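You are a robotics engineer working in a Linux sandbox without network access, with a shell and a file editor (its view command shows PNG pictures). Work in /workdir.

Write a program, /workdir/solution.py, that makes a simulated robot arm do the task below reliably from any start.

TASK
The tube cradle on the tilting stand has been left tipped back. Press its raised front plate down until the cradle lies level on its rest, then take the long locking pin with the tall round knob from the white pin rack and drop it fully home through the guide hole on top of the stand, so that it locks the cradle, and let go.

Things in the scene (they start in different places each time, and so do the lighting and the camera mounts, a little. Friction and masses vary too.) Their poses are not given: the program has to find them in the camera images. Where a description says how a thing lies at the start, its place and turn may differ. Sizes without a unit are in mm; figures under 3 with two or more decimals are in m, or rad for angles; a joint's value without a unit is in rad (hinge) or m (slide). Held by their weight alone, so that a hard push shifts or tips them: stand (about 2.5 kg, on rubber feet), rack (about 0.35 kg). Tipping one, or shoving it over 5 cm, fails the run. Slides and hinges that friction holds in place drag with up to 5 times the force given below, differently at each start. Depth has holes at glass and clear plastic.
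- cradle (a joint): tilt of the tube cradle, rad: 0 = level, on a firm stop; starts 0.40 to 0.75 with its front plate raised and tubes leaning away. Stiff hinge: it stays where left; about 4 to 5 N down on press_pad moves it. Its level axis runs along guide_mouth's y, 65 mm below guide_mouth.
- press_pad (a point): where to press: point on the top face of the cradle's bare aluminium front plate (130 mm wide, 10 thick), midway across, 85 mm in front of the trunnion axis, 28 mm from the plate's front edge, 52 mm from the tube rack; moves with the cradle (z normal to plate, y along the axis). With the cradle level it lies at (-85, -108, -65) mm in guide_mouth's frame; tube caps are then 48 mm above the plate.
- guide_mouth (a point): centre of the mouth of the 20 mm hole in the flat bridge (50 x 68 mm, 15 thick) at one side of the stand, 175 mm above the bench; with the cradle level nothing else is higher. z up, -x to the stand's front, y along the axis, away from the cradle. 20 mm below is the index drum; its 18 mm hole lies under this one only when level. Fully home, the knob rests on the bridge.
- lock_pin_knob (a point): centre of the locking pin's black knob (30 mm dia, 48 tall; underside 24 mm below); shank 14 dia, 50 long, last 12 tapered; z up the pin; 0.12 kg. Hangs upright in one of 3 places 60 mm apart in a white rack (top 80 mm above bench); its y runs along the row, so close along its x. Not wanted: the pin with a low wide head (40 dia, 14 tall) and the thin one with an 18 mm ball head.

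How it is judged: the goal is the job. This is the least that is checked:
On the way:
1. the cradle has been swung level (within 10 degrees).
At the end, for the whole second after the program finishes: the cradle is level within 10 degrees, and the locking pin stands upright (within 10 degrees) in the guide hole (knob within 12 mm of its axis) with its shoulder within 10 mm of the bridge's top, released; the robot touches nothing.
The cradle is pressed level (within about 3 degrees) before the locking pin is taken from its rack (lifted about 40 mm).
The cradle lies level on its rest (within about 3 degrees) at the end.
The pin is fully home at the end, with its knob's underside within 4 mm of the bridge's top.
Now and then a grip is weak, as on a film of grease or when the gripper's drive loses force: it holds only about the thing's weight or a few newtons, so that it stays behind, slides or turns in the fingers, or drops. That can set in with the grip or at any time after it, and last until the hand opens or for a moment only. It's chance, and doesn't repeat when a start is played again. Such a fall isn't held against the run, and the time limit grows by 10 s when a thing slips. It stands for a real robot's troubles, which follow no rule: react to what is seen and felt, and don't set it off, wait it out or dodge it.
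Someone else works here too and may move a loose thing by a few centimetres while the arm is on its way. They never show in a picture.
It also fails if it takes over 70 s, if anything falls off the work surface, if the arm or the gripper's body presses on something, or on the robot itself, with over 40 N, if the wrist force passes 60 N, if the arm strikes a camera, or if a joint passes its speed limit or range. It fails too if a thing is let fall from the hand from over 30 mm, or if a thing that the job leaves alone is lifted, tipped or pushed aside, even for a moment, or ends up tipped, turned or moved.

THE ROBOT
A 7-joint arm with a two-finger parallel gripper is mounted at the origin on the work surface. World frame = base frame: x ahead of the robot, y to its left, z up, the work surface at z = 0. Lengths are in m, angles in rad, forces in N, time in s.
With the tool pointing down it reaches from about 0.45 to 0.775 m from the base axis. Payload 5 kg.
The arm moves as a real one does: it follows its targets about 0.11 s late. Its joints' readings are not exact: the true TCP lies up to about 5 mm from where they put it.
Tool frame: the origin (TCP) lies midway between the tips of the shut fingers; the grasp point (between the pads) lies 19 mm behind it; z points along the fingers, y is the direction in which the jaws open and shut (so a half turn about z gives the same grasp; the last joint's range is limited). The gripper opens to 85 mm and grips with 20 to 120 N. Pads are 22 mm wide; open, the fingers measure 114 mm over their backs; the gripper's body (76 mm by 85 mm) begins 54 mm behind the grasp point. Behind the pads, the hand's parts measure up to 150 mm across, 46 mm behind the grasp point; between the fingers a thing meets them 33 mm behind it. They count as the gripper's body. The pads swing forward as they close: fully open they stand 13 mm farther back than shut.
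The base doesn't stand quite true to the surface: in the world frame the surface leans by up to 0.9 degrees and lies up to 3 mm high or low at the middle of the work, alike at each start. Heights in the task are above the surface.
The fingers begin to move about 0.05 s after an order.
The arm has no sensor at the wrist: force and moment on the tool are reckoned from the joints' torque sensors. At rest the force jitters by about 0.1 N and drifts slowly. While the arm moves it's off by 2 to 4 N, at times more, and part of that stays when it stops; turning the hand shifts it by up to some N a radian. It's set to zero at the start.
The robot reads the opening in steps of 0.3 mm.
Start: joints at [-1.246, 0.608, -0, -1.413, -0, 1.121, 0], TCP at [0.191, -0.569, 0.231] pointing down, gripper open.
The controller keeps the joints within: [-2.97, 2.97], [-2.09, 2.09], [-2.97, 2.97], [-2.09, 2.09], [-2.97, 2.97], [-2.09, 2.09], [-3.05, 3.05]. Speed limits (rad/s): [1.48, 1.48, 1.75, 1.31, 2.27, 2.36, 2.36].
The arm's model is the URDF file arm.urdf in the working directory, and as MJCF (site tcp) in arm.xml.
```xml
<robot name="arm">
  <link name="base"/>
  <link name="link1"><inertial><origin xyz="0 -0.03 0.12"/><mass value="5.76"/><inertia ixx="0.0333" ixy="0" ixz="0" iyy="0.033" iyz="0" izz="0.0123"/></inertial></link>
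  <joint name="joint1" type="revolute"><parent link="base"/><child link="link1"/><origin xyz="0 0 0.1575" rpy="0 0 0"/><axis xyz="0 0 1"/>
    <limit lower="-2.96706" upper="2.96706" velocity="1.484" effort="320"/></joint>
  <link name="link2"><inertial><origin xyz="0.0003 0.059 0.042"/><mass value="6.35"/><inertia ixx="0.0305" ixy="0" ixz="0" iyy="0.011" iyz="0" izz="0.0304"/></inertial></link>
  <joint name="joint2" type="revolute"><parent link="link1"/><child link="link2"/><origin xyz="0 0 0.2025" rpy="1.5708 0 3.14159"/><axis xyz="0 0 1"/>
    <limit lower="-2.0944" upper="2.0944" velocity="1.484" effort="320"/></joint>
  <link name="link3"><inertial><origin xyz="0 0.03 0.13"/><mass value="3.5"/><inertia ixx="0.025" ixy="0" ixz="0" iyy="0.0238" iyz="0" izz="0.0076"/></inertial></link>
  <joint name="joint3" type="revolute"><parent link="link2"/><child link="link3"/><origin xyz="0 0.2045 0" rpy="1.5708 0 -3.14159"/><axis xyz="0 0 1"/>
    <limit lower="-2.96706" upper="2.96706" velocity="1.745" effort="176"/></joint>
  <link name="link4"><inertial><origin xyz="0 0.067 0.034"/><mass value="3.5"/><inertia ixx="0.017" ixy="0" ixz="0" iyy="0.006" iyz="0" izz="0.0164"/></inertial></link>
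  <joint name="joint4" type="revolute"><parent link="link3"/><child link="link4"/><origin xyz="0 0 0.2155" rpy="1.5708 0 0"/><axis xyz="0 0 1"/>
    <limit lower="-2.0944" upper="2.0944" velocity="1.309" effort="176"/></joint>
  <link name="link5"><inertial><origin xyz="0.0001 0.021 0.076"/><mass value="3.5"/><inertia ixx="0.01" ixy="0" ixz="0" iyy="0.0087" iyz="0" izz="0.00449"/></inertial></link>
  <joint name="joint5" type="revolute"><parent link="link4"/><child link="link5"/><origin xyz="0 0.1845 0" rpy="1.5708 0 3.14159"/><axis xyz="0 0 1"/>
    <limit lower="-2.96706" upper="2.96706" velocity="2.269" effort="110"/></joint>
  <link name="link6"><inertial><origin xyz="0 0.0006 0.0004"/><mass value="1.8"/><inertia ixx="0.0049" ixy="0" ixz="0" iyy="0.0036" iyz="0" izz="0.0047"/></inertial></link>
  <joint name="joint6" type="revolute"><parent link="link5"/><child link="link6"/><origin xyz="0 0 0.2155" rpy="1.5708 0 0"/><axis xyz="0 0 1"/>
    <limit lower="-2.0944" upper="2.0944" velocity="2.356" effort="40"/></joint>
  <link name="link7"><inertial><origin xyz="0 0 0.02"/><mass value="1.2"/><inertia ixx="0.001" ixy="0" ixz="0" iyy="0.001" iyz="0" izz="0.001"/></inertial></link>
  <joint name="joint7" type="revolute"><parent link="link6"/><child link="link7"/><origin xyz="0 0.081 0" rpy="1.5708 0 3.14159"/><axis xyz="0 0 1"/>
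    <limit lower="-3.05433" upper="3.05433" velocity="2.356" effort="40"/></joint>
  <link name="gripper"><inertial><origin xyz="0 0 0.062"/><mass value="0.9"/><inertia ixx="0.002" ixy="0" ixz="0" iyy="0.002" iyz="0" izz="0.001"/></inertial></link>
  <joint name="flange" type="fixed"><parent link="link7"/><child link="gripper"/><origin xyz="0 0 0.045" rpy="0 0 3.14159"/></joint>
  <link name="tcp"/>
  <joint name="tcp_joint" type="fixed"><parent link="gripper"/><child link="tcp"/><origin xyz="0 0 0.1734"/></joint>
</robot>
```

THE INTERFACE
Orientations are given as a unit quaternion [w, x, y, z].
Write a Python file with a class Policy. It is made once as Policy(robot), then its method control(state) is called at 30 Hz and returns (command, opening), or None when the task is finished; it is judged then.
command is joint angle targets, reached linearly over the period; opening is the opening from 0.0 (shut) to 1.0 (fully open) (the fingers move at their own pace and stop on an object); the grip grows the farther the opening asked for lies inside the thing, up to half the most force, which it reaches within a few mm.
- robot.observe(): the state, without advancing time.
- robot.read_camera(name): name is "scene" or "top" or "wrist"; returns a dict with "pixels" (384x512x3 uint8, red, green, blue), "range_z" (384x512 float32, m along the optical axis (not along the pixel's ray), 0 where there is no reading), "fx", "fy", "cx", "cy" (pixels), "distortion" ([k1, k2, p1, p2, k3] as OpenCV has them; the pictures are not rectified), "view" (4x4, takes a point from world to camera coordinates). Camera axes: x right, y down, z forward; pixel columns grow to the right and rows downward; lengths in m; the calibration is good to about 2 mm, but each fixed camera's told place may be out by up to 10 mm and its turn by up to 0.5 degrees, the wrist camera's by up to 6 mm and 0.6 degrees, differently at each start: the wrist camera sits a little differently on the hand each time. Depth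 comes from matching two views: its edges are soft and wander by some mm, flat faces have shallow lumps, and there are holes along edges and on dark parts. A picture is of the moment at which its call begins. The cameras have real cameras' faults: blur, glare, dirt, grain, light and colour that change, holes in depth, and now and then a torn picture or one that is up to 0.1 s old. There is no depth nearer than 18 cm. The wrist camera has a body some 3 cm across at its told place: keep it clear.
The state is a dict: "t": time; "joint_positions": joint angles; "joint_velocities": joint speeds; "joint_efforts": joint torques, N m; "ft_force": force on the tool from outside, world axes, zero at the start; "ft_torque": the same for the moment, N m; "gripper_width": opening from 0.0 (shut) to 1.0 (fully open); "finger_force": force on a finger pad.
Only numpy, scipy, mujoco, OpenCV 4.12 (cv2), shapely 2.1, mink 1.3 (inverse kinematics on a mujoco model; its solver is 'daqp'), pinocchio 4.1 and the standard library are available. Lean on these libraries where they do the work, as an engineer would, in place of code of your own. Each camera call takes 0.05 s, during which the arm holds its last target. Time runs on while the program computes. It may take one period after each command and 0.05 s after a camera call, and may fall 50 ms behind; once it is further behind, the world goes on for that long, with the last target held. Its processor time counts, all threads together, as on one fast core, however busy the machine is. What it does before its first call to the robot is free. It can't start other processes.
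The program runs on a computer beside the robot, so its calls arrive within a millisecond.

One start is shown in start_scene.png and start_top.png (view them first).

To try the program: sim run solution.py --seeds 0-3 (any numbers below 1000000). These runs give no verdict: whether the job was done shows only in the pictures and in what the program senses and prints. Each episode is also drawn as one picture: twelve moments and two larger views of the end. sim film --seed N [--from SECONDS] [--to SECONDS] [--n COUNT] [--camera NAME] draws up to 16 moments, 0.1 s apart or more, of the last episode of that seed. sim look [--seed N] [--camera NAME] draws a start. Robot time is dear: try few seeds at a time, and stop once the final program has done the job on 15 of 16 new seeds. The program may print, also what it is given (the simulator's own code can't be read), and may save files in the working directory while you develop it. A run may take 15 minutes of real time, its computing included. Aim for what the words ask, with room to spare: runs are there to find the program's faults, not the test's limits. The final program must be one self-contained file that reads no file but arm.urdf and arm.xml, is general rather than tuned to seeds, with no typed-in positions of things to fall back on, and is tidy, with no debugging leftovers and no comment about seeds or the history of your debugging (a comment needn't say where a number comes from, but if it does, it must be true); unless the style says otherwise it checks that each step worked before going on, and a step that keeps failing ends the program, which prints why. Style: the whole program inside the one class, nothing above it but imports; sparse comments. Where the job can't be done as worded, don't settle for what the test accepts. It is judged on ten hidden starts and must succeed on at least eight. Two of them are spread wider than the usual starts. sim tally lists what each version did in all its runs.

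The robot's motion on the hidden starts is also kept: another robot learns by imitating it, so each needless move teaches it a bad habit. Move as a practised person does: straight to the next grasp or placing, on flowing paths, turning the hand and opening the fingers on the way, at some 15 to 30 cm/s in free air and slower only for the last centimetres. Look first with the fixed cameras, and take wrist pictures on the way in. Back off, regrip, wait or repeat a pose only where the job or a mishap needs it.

```bash
cd /workdir; ls -la; cat arm.xml; sim --help; nproc
```

View /workdir/start_scene.png

View /workdir/start_top.png

```text
total 796
drwxr-xr-x  3 agent agent   4096 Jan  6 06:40 .
drwxr-xr-x 23 root  root    4096 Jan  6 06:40 ..
-rw-r--r--  1 agent agent   3293 Jan  1  1970 arm.urdf
-rw-r--r--  1 agent agent   2247 Jan  1  1970 arm.xml
drwxr-xr-x  2 agent agent   4096 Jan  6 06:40 pics
-rw-r--r--  1 agent agent 508911 Jan  1  1970 start_scene.png
-rw-r--r--  1 agent agent 280195 Jan  1  1970 start_top.png
<mujoco model="arm">
  <compiler angle="radian" eulerseq="XYZ"/>
  <worldbody>
    <body name="link1" pos="0 0 0.1575" euler="0 0 0">
      <joint name="joint1" axis="0 0 1" range="-2.96706 2.96706" armature="6.59"/>
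      <inertial pos="0 -0.03 0.12" mass="5.76" fullinertia="0.0333 0.033 0.0123 0 0 0"/>
      <body name="link2" pos="0 0 0.2025" euler="1.5708 0 3.14159">
        <joint name="joint2" axis="0 0 1" range="-2.0944 2.0944" armature="6.58"/>
        <inertial pos="0.0003 0.059 0.042" mass="6.35" fullinertia="0.0305 0.011 0.0304 0 0 0"/>
        <body name="link3" pos="0 0.2045 0" euler="1.5708 0 -3.14159">
          <joint name="joint3" axis="0 0 1" range="-2.96706 2.96706" armature="3.12"/>
          <inertial pos="0 0.03 0.13" mass="3.5" fullinertia="0.025 0.0238 0.0076 0 0 0"/>
          <body name="link4" pos="0 0 0.2155" euler="1.5708 0 0">
            <joint name="joint4" axis="0 0 1" range="-2.0944 2.0944" armature="3.12"/>
            <inertial pos="0 0.067 0.034" mass="3.5" fullinertia="0.017 0.006 0.0164 0 0 0"/>
            <body name="link5" pos="0 0.1845 0" euler="1.5708 0 3.14159">
              <joint name="joint5" axis="0 0 1" range="-2.96706 2.96706" armature="1.76"/>
              <inertial pos="0.0001 0.021 0.076" mass="3.5" fullinertia="0.01 0.0087 0.00449 0 0 0"/>
              <body name="link6" pos="0 0 0.2155" euler="1.5708 0 0">
                <joint name="joint6" axis="0 0 1" range="-2.0944 2.0944" armature="0.512"/>
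                <inertial pos="0 0.0006 0.0004" mass="1.8" fullinertia="0.0049 0.0036 0.0047 0 0 0"/>
                <body name="link7" pos="0 0.081 0" euler="1.5708 0 3.14159">
                  <joint name="joint7" axis="0 0 1" range="-3.05433 3.05433" armature="0.504"/>
                  <inertial pos="0 0 0.02" mass="1.2" fullinertia="0.001 0.001 0.001 0 0 0"/>
                  <body name="gripper" pos="0 0 0.045" euler="0 0 3.14159">
                    <inertial pos="0 0 0.062" mass="0.9" diaginertia="0.002 0.002 0.001"/>
                    <site name="tcp" pos="0 0 0.1734"/>
                  </body>
                </body>
              </body>
            </body>
          </body>
        </body>
      </body>
    </body>
  </worldbody>
</mujoco>usage: sim [-h] {run,look,film,tally} ...

positional arguments:
  {run,look,film,tally}

options:
  -h, --help            show this help message and exit
4
```

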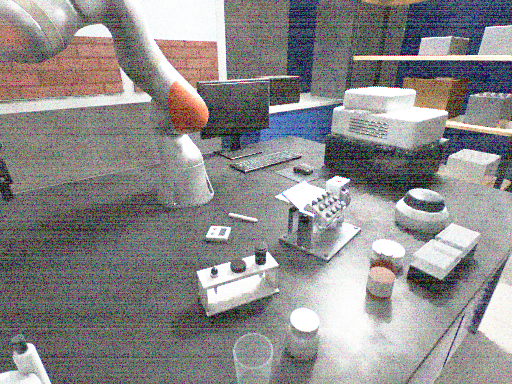

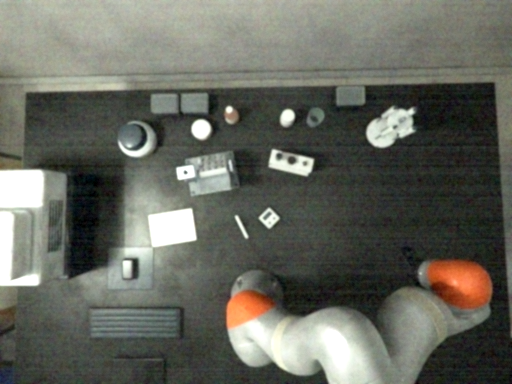

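```bash
cd /workdir; sim run --help; sim look --help; sim film --help; ls pics; python -c "import matplotlib; print(matplotlib.__version__)"; python -V
cat > grab.py <<'E'
import numpy as np, pickle, time, os
class Policy:
    def __init__(s, robot):
        s.r=robot
    def control(s, st):
        d={n:s.r.read_camera(n) for n in ("scene","top","wrist")}
        d['top2']=s.r.read_camera('top'); d['scene2']=s.r.read_camera('scene')
        d['st']=st
        os.makedirs('data',exist_ok=True)
        k=len([f for f in os.listdir('data') if f.startswith('g')])
        fn='data/g%d_%d.pkl'%(k,int(abs(d['top']['view'][0,3])*1e7)%100000)
        pickle.dump(d,open(fn,'wb')); print(fn)
        return None
E
sim run grab.py --seeds 0-7
```

```text
usage: sim run [-h] [--seeds SEEDS] [--film] program

positional arguments:
  program

options:
  -h, --help     show this help message and exit
  --seeds SEEDS
  --film
usage: sim look [-h] [--seed SEED] [--camera CAMERA]

options:
  -h, --help       show this help message and exit
  --seed SEED
  --camera CAMERA
usage: sim film [-h] [--seed SEED] [--from START] [--to STOP] [--n N]
                [--camera CAMERA]

options:
  -h, --help       show this help message and exit
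  --seed SEED
  --from START
  --to STOP
  --n N
  --camera CAMERA
Python 3.13.15
seed 0: ran (1.55 s)
  peaks (forces smoothed over 0.04 s; joint_speed as a share of its limit): {'wrist_N': 0.04, 'joint_speed': 0.0}
  printed:
    data/g2_91332.pkl
seed 1: ran (1.55 s)
  peaks (forces smoothed over 0.04 s; joint_speed as a share of its limit): {'wrist_N': 0.04, 'joint_speed': 0.0}
  printed:
    data/g3_42113.pkl
seed 2: ran (1.55 s)
  peaks (forces smoothed over 0.04 s; joint_speed as a share of its limit): {'wrist_N': 0.04, 'joint_speed': 0.0}
  printed:
    data/g1_29297.pkl
seed 3: ran (1.55 s)
  peaks (forces smoothed over 0.04 s; joint_speed as a share of its limit): {'wrist_N': 0.04, 'joint_speed': 0.0}
  printed:
    data/g0_14408.pkl
seed 4: ran (1.55 s)
  peaks (forces smoothed over 0.04 s; joint_speed as a share of its limit): {'wrist_N': 0.04, 'joint_speed': 0.0}
  printed:
    data/g4_56513.pkl
seed 5: ran (1.55 s)
  peaks (forces smoothed over 0.04 s; joint_speed as a share of its limit): {'wrist_N': 0.04, 'joint_speed': 0.0}
  printed:
    data/g5_38958.pkl
seed 6: ran (1.55 s)
  peaks (forces smoothed over 0.04 s; joint_speed as a share of its limit): {'wrist_N': 0.04, 'joint_speed': 0.0}
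  printed:
    data/g7_56245.pkl
seed 7: ran (1.55 s)
  peaks (forces smoothed over 0.04 s; joint_speed as a share of its limit): {'wrist_N': 0.04, 'joint_speed': 0.0}
  printed:
    data/g6_44346.pkl
8 run
Traceback (most recent call last):
  File "<string>", line 1, in <module>
    import matplotlib; print(matplotlib.__version__)
    ^^^^^^^^^^^^^^^^^
ModuleNotFoundError: No module named 'matplotlib'
```

```bash
cd /workdir/data; mv g2_* s0.pkl; mv g3_* s1.pkl; mv g1_* s2.pkl; mv g0_* s3.pkl; mv g4_* s4.pkl; mv g5_* s5.pkl; mv g7_* s6.pkl; mv g6_* s7.pkl; cd ..; ls pics
cat > v.py <<'E'
import pickle,numpy as np,cv2
np.set_printoptions(precision=4,suppress=True)
rows=[];rows2=[]
for i in range(8):
    d=pickle.load(open(f'data/s{i}.pkl','rb'))
    if i<2:
        for n in ('scene','top','wrist'):
            c=d[n]; print(n,c['fx'],c['fy'],c['cx'],c['cy'],c['distortion']); print(np.linalg.inv(c['view']))
        print(d['st'])
    rows.append(d['top']['pixels'][...,::-1]); rows2.append(d['scene']['pixels'][...,::-1])
cv2.imwrite('o1.png',np.vstack([np.hstack(rows[:4]),np.hstack(rows[4:])]))
cv2.imwrite('o2.png',np.vstack([np.hstack(rows2[:4]),np.hstack(rows2[4:])]))
E
python v.py
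```

View /workdir/o1.png

View /workdir/o2.png

```text
scene 294.14399999999995 294.14399999999995 255.5 191.5 [0. 0. 0. 0. 0.]
[[ 0.6316  0.363  -0.6851  1.0749]
 [ 0.7753 -0.2925  0.5598 -0.4983]
 [ 0.0028 -0.8847 -0.4662  0.5756]
 [ 0.      0.      0.      1.    ]]
top 277.58933333333334 277.58933333333334 257.548 188.236 [0. 0. 0. 0. 0.]
[[-0.0102 -0.996   0.0892  0.4011]
 [-0.9999  0.0094 -0.0099 -0.0214]
 [ 0.009  -0.0893 -0.996   1.316 ]
 [ 0.      0.      0.      1.    ]]
wrist 313.73600000000005 313.29600000000005 259.036 194.924 [-0.0523  0.0581 -0.0001  0.0014 -0.0194]
[[-0.9478 -0.3078 -0.0833  0.2177]
 [-0.3189  0.9153  0.246  -0.6296]
 [ 0.0005  0.2597 -0.9657  0.3745]
 [ 0.      0.      0.      1.    ]]
{'t': 0.0, 'joint_positions': array([-1.246 ,  0.6078,  0.    , -1.4132, -0.    ,  1.1206,  0.    ]), 'joint_velocities': array([-0.0008, -0.0003, -0.0002, -0.0005,  0.0005, -0.0001,  0.0004]), 'joint_efforts': array([ -0.2694, -58.474 ,  -0.5539,  23.7035,  -0.6475,   0.0351,
         0.0168]), 'ft_force': array([0., 0., 0.]), 'ft_torque': array([-0.0017, -0.0011, -0.0026]), 'finger_force': 0.0, 'gripper_width': 1.0014754098360654}
scene 294.14399999999995 294.14399999999995 255.5 191.5 [0. 0. 0. 0. 0.]
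[[ 0.6487  0.331  -0.6853  1.0797]
 [ 0.761  -0.2709  0.5895 -0.5188]
 [ 0.0095 -0.9039 -0.4276  0.5336]
 [ 0.      0.      0.      1.    ]]
top 277.58933333333334 277.58933333333334 257.548 188.236 [0. 0. 0. 0. 0.]
[[-0.02   -0.9949  0.0993  0.3785]
 [-0.9998  0.0197 -0.0039 -0.0092]
 [ 0.0019 -0.0993 -0.9951  1.3336]
 [ 0.      0.      0.      1.    ]]
wrist 313.73600000000005 313.29600000000005 259.036 194.924 [-0.0523  0.0581 -0.0001  0.0014 -0.0194]
[[-0.9478 -0.3078 -0.0833  0.2177]
 [-0.3189  0.9153  0.246  -0.6296]
 [ 0.0005  0.2597 -0.9657  0.3745]
 [ 0.      0.      0.      1.    ]]
{'t': 0.0, 'joint_positions': array([-1.246 ,  0.6078,  0.    , -1.4132,  0.    ,  1.1206, -0.    ]), 'joint_velocities': array([-0.0007, -0.    ,  0.001 ,  0.0001,  0.0005, -0.0006,  0.0006]), 'joint_efforts': array([ -0.267 , -58.4559,  -0.5452,  23.7251,  -0.6313,   0.0421,
         0.0165]), 'ft_force': array([0., 0., 0.]), 'ft_torque': array([ 0.0025, -0.0058,  0.0017]), 'finger_force': 0.0, 'gripper_width': 1.0014754098360654}
```

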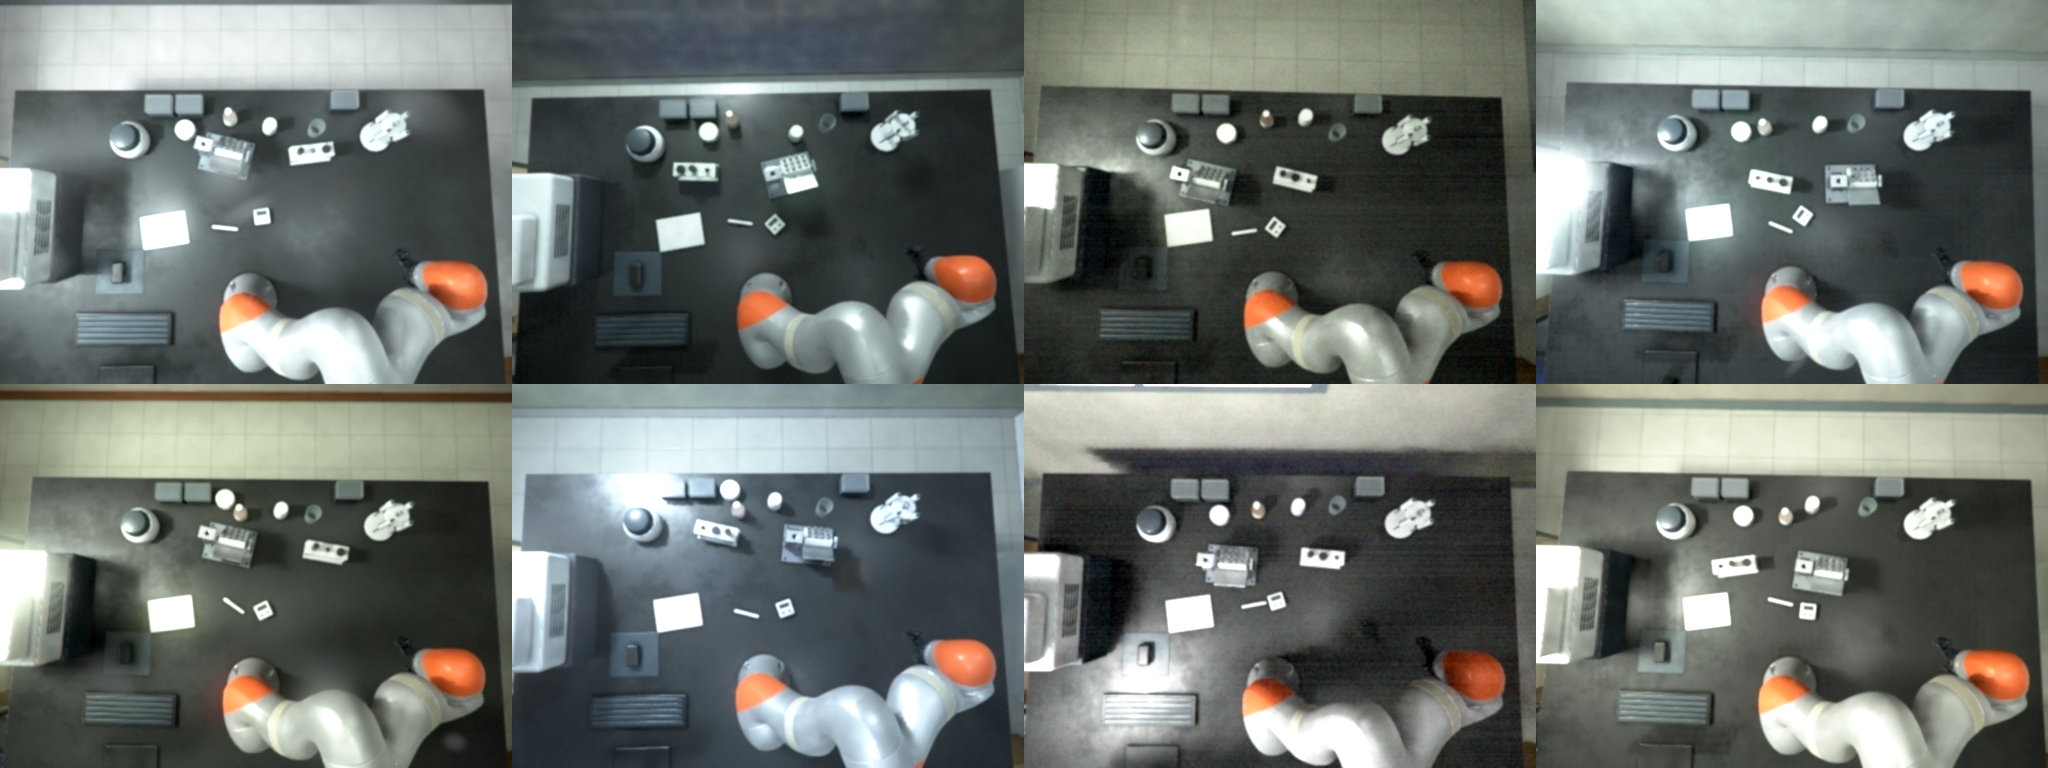

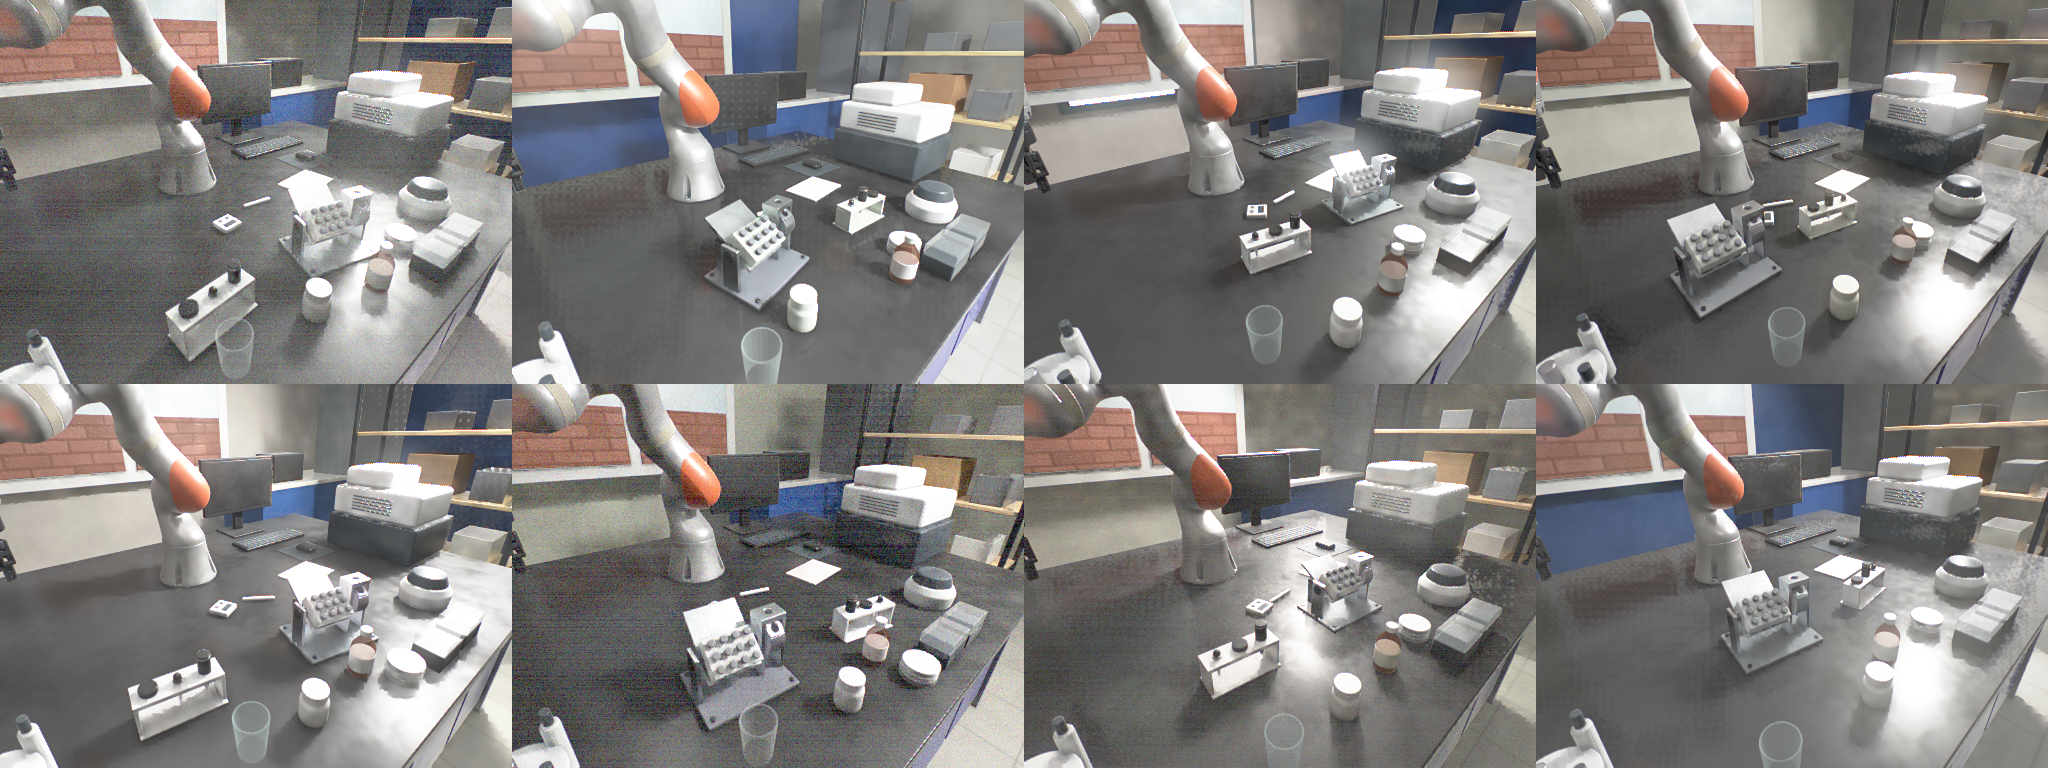

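```bash
cd /workdir; cat > util.py <<'E'
import pickle,numpy as np,cv2
np.set_printoptions(precision=4,suppress=True,linewidth=160)
def cloud(c):
    K=np.array([[c['fx'],0,c['cx']],[0,c['fy'],c['cy']],[0,0,1]])
    u,v=np.meshgrid(np.arange(512.),np.arange(384.))
    r=cv2.undistortPoints(np.stack([u,v],-1).reshape(-1,1,2),K,np.array(c['distortion'],float)).reshape(384,512,2)
    z=c['range_z']; P=np.dstack([r*z[...,None],z]); T=np.linalg.inv(c['view'])
    return P@T[:3,:3].T+T[:3,3], z>0
def col(h,ok,lo=-.01,hi=.22):
    im=cv2.applyColorMap(np.clip((h-lo)/(hi-lo)*255,0,255).astype(np.uint8),cv2.COLORMAP_TURBO); im[~ok]=0; return im
E
cat > v.py <<'E'
from util import *
R=[]
for i in range(4):
    d=pickle.load(open(f'data/s{i}.pkl','rb'))
    c=d['top'];P,ok=cloud(c)
    f=lambda a:cv2.resize(a[100:220,150:360],None,fx=3.2,fy=3.2,interpolation=cv2.INTER_NEAREST)
    c2=d['scene'];P2,ok2=cloud(c2)
    g=cv2.resize(col(P2[...,2],ok2)[140:370,110:450],(672,384),interpolation=cv2.INTER_NEAREST)
    R.append(np.hstack([f(c['pixels'][...,::-1]),f(col(P[...,2],ok)),g]))
cv2.imwrite('o1.png',np.vstack(R))
E
python v.py
```

View /workdir/o1.png

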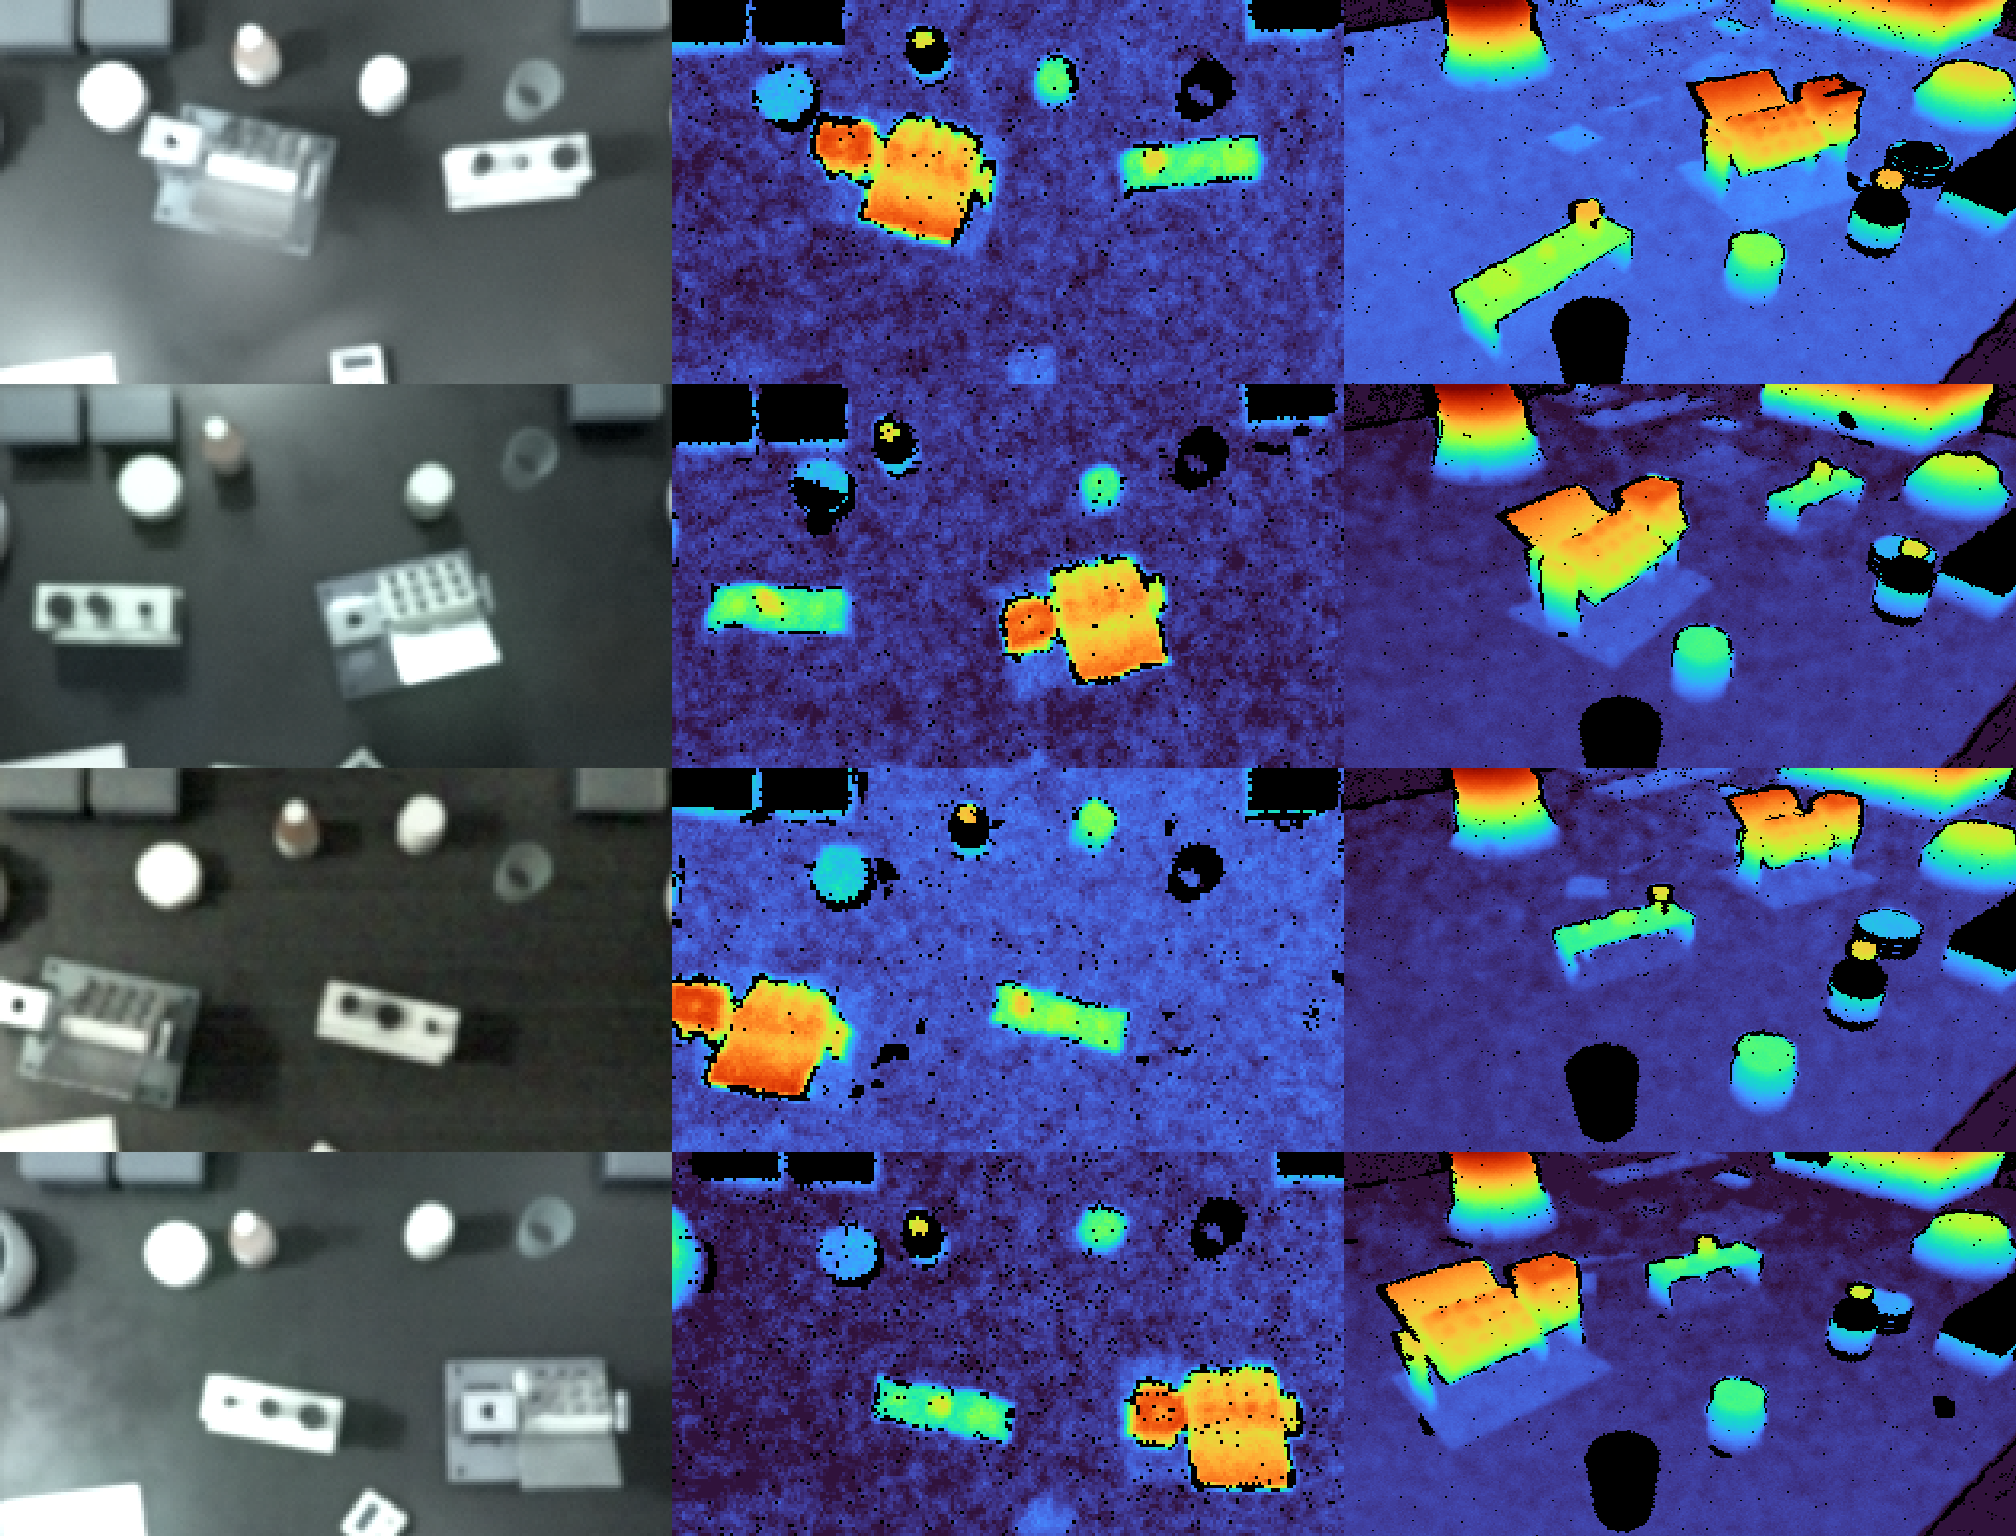

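```bash
cd /workdir; cat > v.py <<'E'
from util import *
R=[]
for i in range(8):
    d=pickle.load(open(f'data/s{i}.pkl','rb'))
    ims=[]
    for n in ('top','scene'):
        P,ok=cloud(d[n]);p=P[ok]
        p=p[(p[:,0]>.3)&(p[:,0]<.85)&(abs(p[:,1])<.5)]
        q=p[abs(p[:,2])<.03]
        for t in (.02,.01,.006,.006):
            A=np.c_[q[:,:2]-[.6,0],np.ones(len(q))];w=np.linalg.lstsq(A,q[:,2],rcond=None)[0];q=q[abs(A@w-q[:,2])<t]
        print(i,n,w,np.std(A@w-A@w))
        h=p[:,2]-np.c_[p[:,:2]-[.6,0],np.ones(len(p))]@w
        H=np.full((110,200),-1.);np.maximum.at(H,(((.85-p[:,0])/.005).astype(int),((.5-p[:,1])/.005).astype(int)),h)
        ims.append(cv2.resize(col(H,H>-1),None,fx=2.5,fy=2.5,interpolation=0))
    R.append(np.hstack(ims))
cv2.imwrite('o1.png',np.hstack([np.vstack(R[:4]),np.vstack(R[4:])]))
cv2.imwrite('o2.png',np.hstack([pickle.load(open(f'data/s{i}.pkl','rb'))['wrist']['pixels'][...,::-1] for i in range(4)]))
E
python v.py
```

View /workdir/o1.png

View /workdir/o2.png

```text
0 top [ 0.0043 -0.0048  0.002 ] 0.0
0 scene [ 0.0008 -0.0007  0.0168] 0.0
1 top [ 0.0036  0.0015 -0.0003] 0.0
1 scene [ 0.0071 -0.0008  0.0006] 0.0
2 top [ 0.0078 -0.003   0.0112] 0.0
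2 scene [0.0062 0.0023 0.0024] 0.0
3 top [ 0.003  -0.012  -0.0007] 0.0
3 scene [ 0.007  -0.0097 -0.0005] 0.0
4 top [ 0.0026 -0.0055 -0.0037] 0.0
4 scene [ 0.0032 -0.0069  0.009 ] 0.0
5 top [ 0.0051 -0.0061  0.0003] 0.0
5 scene [ 0.0031 -0.0098  0.0044] 0.0
6 top [ 0.0056 -0.012   0.001 ] 0.0
6 scene [ 0.0104 -0.0059  0.0071] 0.0
7 top [ 0.0113 -0.0072  0.0055] 0.0
7 scene [ 0.0012 -0.0037  0.007 ] 0.0
```

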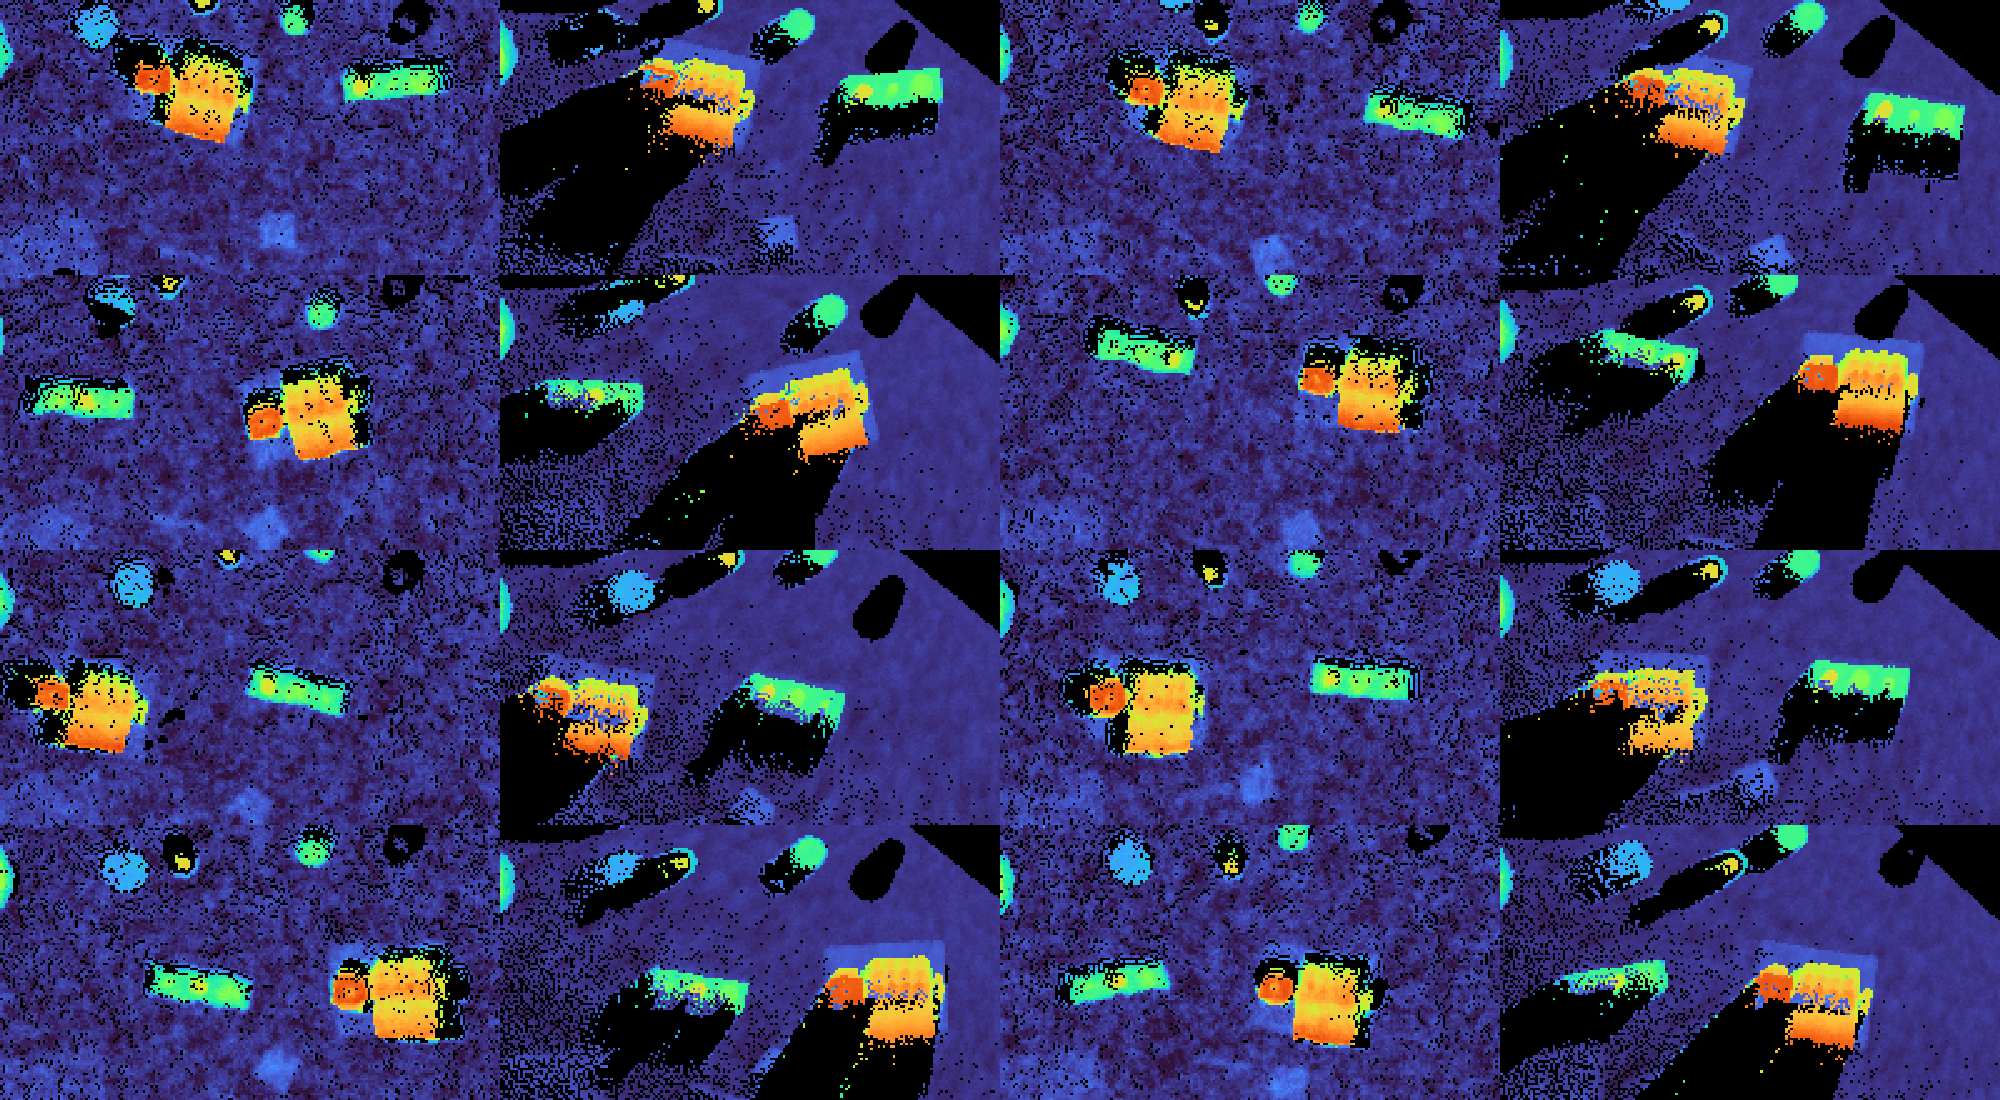

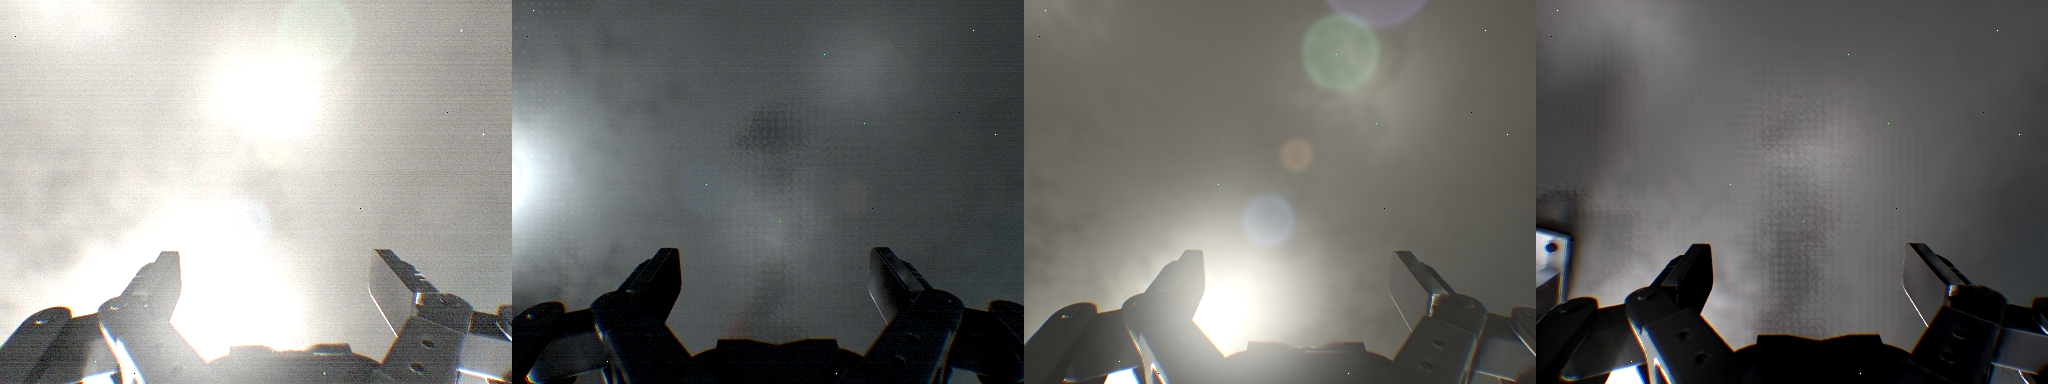

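```bash
cd /workdir; cat > base.py <<'E'
import cv2
import mink
import mujoco
import numpy as np
from scipy.spatial.transform import Rotation
import pickle, time

class Policy:
    DT = 1/30
    def __init__(self, robot):
        self.robot = robot
        self.model = mujoco.MjModel.from_xml_path("arm.xml")
        self.ik = mink.Configuration(self.model)
        self.fk = mink.Configuration(self.model)
        self.reach = mink.FrameTask("tcp", "site", 1.0, 0.5)
        self.posture = mink.PostureTask(self.model, [0,0,0.02,0,0,0,0])
        self.posture.set_target(np.zeros(7))
        self.limits=[mink.ConfigurationLimit(self.model, min_distance_from_limits=0.02)]
        self.rays={}
        self.moves=[]; self.opening=1.0; self.log=[]; self.pics=[]
        self.job=self.run()
    def tool(self,q):
        self.fk.update(q); return self.fk.get_transform_frame_to_world("tcp","site").as_matrix()
    def control(self, state):
        self.state=state
        if not hasattr(self,'base'):
            q=state['joint_positions']; self.ik.update(q); T=self.tool(q); print(T)
            self.base=self.polar(T[:3,3],np.arctan2(-T[1,0],-T[0,0])); self.pose=self.base.copy(); self.clock=0
        try: next(self.job)
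        except StopIteration:
            pickle.dump((self.log,self.pics),open('data/run_%05d.pkl'%self.id,'wb')); print(self.id); return None
        self.clock+=self.DT
        self.pose=self.base+sum(d*self.ease((self.clock-t)/T) for d,t,T in self.moves)
        p=self.xyz(self.pose)
        R=Rotation.from_euler('ZY',[self.pose[3],np.pi]).as_matrix()
        self.reach.set_target(mink.SE3.from_rotation_and_translation(mink.SO3.from_matrix(R),p))
        for _ in range(3):
            self.ik.integrate_inplace(mink.solve_ik(self.ik,[self.reach,self.posture],1.0,'daqp',1e-6,limits=self.limits),1.0)
        self.log.append((state,p,self.tool(state['joint_positions']),self.ik.q))
        return self.ik.q,self.opening
    @staticmethod
    def ease(s):
        s=min(max(s,0),1); return s**3*(10-15*s+6*s*s)
    @staticmethod
    def polar(p,yaw): return np.array([np.arctan2(p[1],p[0]),np.hypot(p[0],p[1]),p[2],yaw])
    @staticmethod
    def xyz(c): return np.array([c[1]*np.cos(c[0]),c[1]*np.sin(c[0]),c[2]])
    def go(self,p,yaw,T):
        goal=self.base+sum(m[0] for m in self.moves)
        self.moves.append((self.polar(p,yaw)-goal,self.clock,T))
    def wait(self,T):
        for _ in range(round(T*30)): yield
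    def cloud(self,name):
        c=self.robot.read_camera(name)
        if name not in self.rays:
            K=np.array([[c['fx'],0,c['cx']],[0,c['fy'],c['cy']],[0,0,1]])
            uv=np.dstack(np.meshgrid(np.arange(512.),np.arange(384.)))
            r=cv2.undistortPoints(uv.reshape(-1,1,2),K,np.array(c['distortion'],float)).reshape(384,512,2)
            self.rays[name]=np.dstack([r,np.ones((384,512))]).astype(np.float32)
        T=np.linalg.inv(c['view']); z=c['range_z']; self.id=int(abs(T[0,3])*1e7)%100000
        return (self.rays[name][z>0]*z[z>0,None])@T[:3,:3].T+T[:3,3]
    def snap(self,tag):
        st=self.robot.observe()
        self.pics.append((tag,self.robot.read_camera('wrist'),st,self.tool(st['joint_positions'])))
    @staticmethod
    def match(H,origin,cell,parts,yaws,size):
        n=int(size/cell); g=np.arange(-n,n+1)*cell; X,Y=np.meshgrid(g,g,indexing='ij')
        maps=[np.where(np.isnan(H),0,np.where((H>lo)&(H<hi),1,-1)).astype(np.float32) for lo,hi,_,_ in parts]
        best=(-np.inf,)
        for a in yaws:
            x,y=X*np.cos(a)+Y*np.sin(a),Y*np.cos(a)-X*np.sin(a); s=0
            for m,(_,_,w,f) in zip(maps,parts):
                k=f(x,y).astype(np.float32); s=s+cv2.filter2D(m,-1,k*w/k.sum(),borderType=cv2.BORDER_CONSTANT)
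            i=np.unravel_index(s.argmax(),s.shape)
            if s[i]>best[0]: best=(s[i],origin+(np.array(i)+.5)*cell,a)
        return best
    def coarse(self,p):
        p=p[(p[:,0]>.3)&(p[:,0]<.85)&(abs(p[:,1])<.5)]
        q=p[abs(p[:,2])<.03]
        for t in (.02,.01,.006,.006):
            A=np.c_[q[:,:2],np.ones(len(q))];w=np.linalg.lstsq(A,q[:,2],rcond=None)[0];q=q[abs(A@w-q[:,2])<t]
        h=p[:,2]-p[:,:2]@w[:2]-w[2]; o=np.array([.3,-.5])
        H=np.full((110,200),np.nan); np.fmax.at(H,tuple(((p[:,:2]-o)/.005).astype(int).T),h)
        box=lambda x,y,a,b,c,d:(x>a)&(x<b)&(y>c)&(y<d)
        st=self.match(H,o,.005,[(.16,.19,1,lambda x,y:box(x,y,-.025,.025,-.034,.034)),(.11,.21,1,lambda x,y:box(x,y,-.085,.05,-.173,-.043)),
           (-.02,.06,1,lambda x,y:box(x,y,-.125,.085,-.21,.06)&~box(x,y,-.105,.065,-.18,-.037)&~box(x,y,-.033,.033,-.22,.042))],np.radians(np.arange(-60,61,3)),.25)
        rk=self.match(H,o,.005,[(.068,.14,1,lambda x,y:box(x,y,-.025,.025,-.09,.09)),(-.02,.05,1,lambda x,y:box(x,y,-.05,.05,-.115,.115)&~box(x,y,-.032,.032,-.097,.097))],np.radians(np.arange(-90,90,3)),.13)
        c=[rk[1]+k*.06*np.array([-np.sin(rk[2]),np.cos(rk[2])]) for k in (-1,0,1)]
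        hs=[np.percentile(h[np.linalg.norm(p[:,:2]-k,axis=1)<.018],80) for k in c]
        print(st,rk,hs)
        return st,rk,c[int(np.argmax(hs))]
    def run(self):
        p=self.cloud('top'); self.snap('start')
        st,rk,knob=self.coarse(p); a=st[2]
        W=lambda x,y,z:np.array([st[1][0]+x*np.cos(a)-y*np.sin(a),st[1][1]+x*np.sin(a)+y*np.cos(a),z])
        self.opening=0
        self.go(W(-.08,-.108,.27),a,3.0)
        for k in range(6):
            yield from self.wait(.5); self.snap('mv%d'%k)
        yield from self.wait(.5); self.snap('stand')
        self.go(W(-.08,-.108,.22),a,.7); yield from self.wait(1); self.snap('standlow')
        self.go(W(-.08,-.108,.27),a,.7); yield from self.wait(.5)
        b=rk[2]+np.pi/2*np.sign(knob[1]); self.opening=.7
        self.go([*knob,.26],b,2.5); yield from self.wait(2.9); self.snap('rackhi')
        self.go([*knob,.17],b,1); yield from self.wait(1.3); self.snap('rack')
        self.go([*knob,.28],b,1); yield from self.wait(.8)
        self.go(W(0,0,.28),b,2); yield from self.wait(2.4); self.snap('holehi')
        self.go(W(0,0,.24),b,.7); yield from self.wait(1); self.snap('hole')
E
python - <<'E'
from base import *
from util import cloud
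P=Policy(None)
for i in range(8):
    d=pickle.load(open(f'data/s{i}.pkl','rb')); X,ok=cloud(d['top']);t=time.time();P.coarse(X[ok]);print(time.time()-t)
print(P.tool(d['st']['joint_positions'])); print(np.linalg.inv(d['wrist']['view']@P.tool(d['st']['joint_positions'])))
E
```

```text
(np.float32(2.1891506), array([0.6975, 0.1925]), np.float64(-0.3141592653589793)) (np.float32(1.4329207), array([ 0.6825, -0.2825]), np.float64(0.05235987755982989)) [np.float64(0.09775776749031655), np.float64(0.09054767627666137), np.float64(0.12796552242675194)]
0.59385085105896
(np.float32(2.2759626), array([ 0.5525, -0.0275]), np.float64(0.3141592653589793)) (np.float32(1.3942051), array([0.5975, 0.3275]), np.float64(-0.05235987755982989)) [np.float64(0.08882334607268978), np.float64(0.12666636415683039), np.float64(0.09899635392594494)]
0.6225957870483398
(np.float32(1.9755744), array([0.5625, 0.3975]), np.float64(-0.20943951023931956)) (np.float32(1.5586593), array([ 0.5675, -0.0925]), np.float64(-0.20943951023931956)) [np.float64(0.08537661187339), np.float64(0.09643635389957012), np.float64(0.12438380312547305)]
0.6139955520629883
(np.float32(2.2123725), array([ 0.5175, -0.2025]), np.float64(0.0)) (np.float32(1.5752027), array([0.5275, 0.1025]), np.float64(-0.15707963267948966)) [np.float64(0.09507522028220357), np.float64(0.12128172977709357), np.float64(0.09017828183146237)]
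0.6291282176971436
(np.float32(2.036253), array([0.6725, 0.2075]), np.float64(-0.2617993877991494)) (np.float32(1.4122431), array([ 0.6175, -0.3275]), np.float64(-0.20943951023931956)) [np.float64(0.09554381563355299), np.float64(0.08790532194710497), np.float64(0.12088532987512675)]
0.4185011386871338
(np.float32(2.0945947), array([ 0.6425, -0.1325]), np.float64(0.0)) (np.float32(1.3485818), array([0.6975, 0.2075]), np.float64(-0.20943951023931956)) [np.float64(0.12186959927316333), np.float64(0.0940152845688416), np.float64(0.08799755139199669)]
0.426084041595459
(np.float32(2.2848132), array([0.5525, 0.2875]), np.float64(-0.05235987755982989)) (np.float32(1.5470138), array([ 0.5875, -0.2175]), np.float64(-0.10471975511965978)) [np.float64(0.09406719788958662), np.float64(0.09694791031980686), np.float64(0.12318506843661016)]
0.5307879447937012
(np.float32(2.1103487), array([ 0.5275, -0.0525]), np.float64(-0.15707963267948966)) (np.float32(1.41353), array([0.5375, 0.2625]), np.float64(0.15707963267948966)) [np.float64(0.09390505598059071), np.float64(0.12569163234979636), np.float64(0.0879803206048111)]
0.4464378356933594
[[ 0.3191 -0.9477 -0.      0.1915]
 [-0.9477 -0.3191  0.     -0.5686]
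 [-0.     -0.     -1.      0.2313]
 [ 0.      0.      0.      1.    ]]
[[-0.0002 -0.9657 -0.2597  0.0662]
 [ 1.     -0.0004  0.0004 -0.0054]
 [-0.0005 -0.2597  0.9657 -0.1432]
 [ 0.      0.      0.      1.    ]]
```

```bash
cd /workdir; sed -i "s/np.arctan2(-T\[1,0\],-T\[0,0\])/np.arctan2(T[1,0],T[0,0])/; s/from_euler('ZY'/from_euler('ZX'/; s/; print(T)//" base.py; sim run base.py --seeds 0-3
```

```text
seed 0: ran (15.68 s, 0.28 s of it while the program computed)
  peaks (forces smoothed over 0.04 s; joint_speed as a share of its limit): {'wrist_N': 7.08, 'joint_speed': 0.59}
  printed:
    (np.float32(2.1752458), array([0.6975, 0.1925]), np.float64(-0.20943951023931956)) (np.float32(1.4571253), array([ 0.6825, -0.2825]), np.float64(0.10471975511965978)) [np.float64(0.09708427755001185), np.float64(0.09070787668560053), np.float64(0.12744665462975394)]
    11198
seed 1: ran (15.69 s, 0.29 s of it while the program computed)
  peaks (forces smoothed over 0.04 s; joint_speed as a share of its limit): {'wrist_N': 4.49, 'joint_speed': 0.4}
  printed:
    (np.float32(2.2653296), array([ 0.5575, -0.0275]), np.float64(0.2617993877991494)) (np.float32(1.3973429), array([0.5975, 0.3275]), np.float64(-0.05235987755982989)) [np.float64(0.09164274250898718), np.float64(0.12405515831468228), np.float64(0.09390211618959532)]
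    85409
seed 2: ran (15.66 s, 0.26 s of it while the program computed)
  peaks (forces smoothed over 0.04 s; joint_speed as a share of its limit): {'wrist_N': 8.98, 'joint_speed': 0.77}
  printed:
    (np.float32(2.0724204), array([0.5625, 0.3975]), np.float64(-0.2617993877991494)) (np.float32(1.6142126), array([ 0.5675, -0.0925]), np.float64(-0.20943951023931956)) [np.float64(0.08713269314341632), np.float64(0.09631698614649577), np.float64(0.11958748585436728)]
    34076
seed 3: ran (15.67 s, 0.28 s of it while the program computed)
  peaks (forces smoothed over 0.04 s; joint_speed as a share of its limit): {'wrist_N': 3.01, 'joint_speed': 0.4}; upsets: ['stand was moved 25 mm at 2.5 s']
  printed:
    (np.float32(2.2119303), array([ 0.5175, -0.1975]), np.float64(0.0)) (np.float32(1.6031361), array([0.5275, 0.1025]), np.float64(-0.15707963267948966)) [np.float64(0.09522255169898794), np.float64(0.1269931303769577), np.float64(0.0935606517025586)]
    59707
seed 0 drawn, picture: /workdir/pics/film_12_0.png
seed 1 drawn, picture: /workdir/pics/film_12_1.png
seed 2 drawn, picture: /workdir/pics/film_12_2.png
seed 3 drawn, picture: /workdir/pics/film_12_3.png
4 run
```

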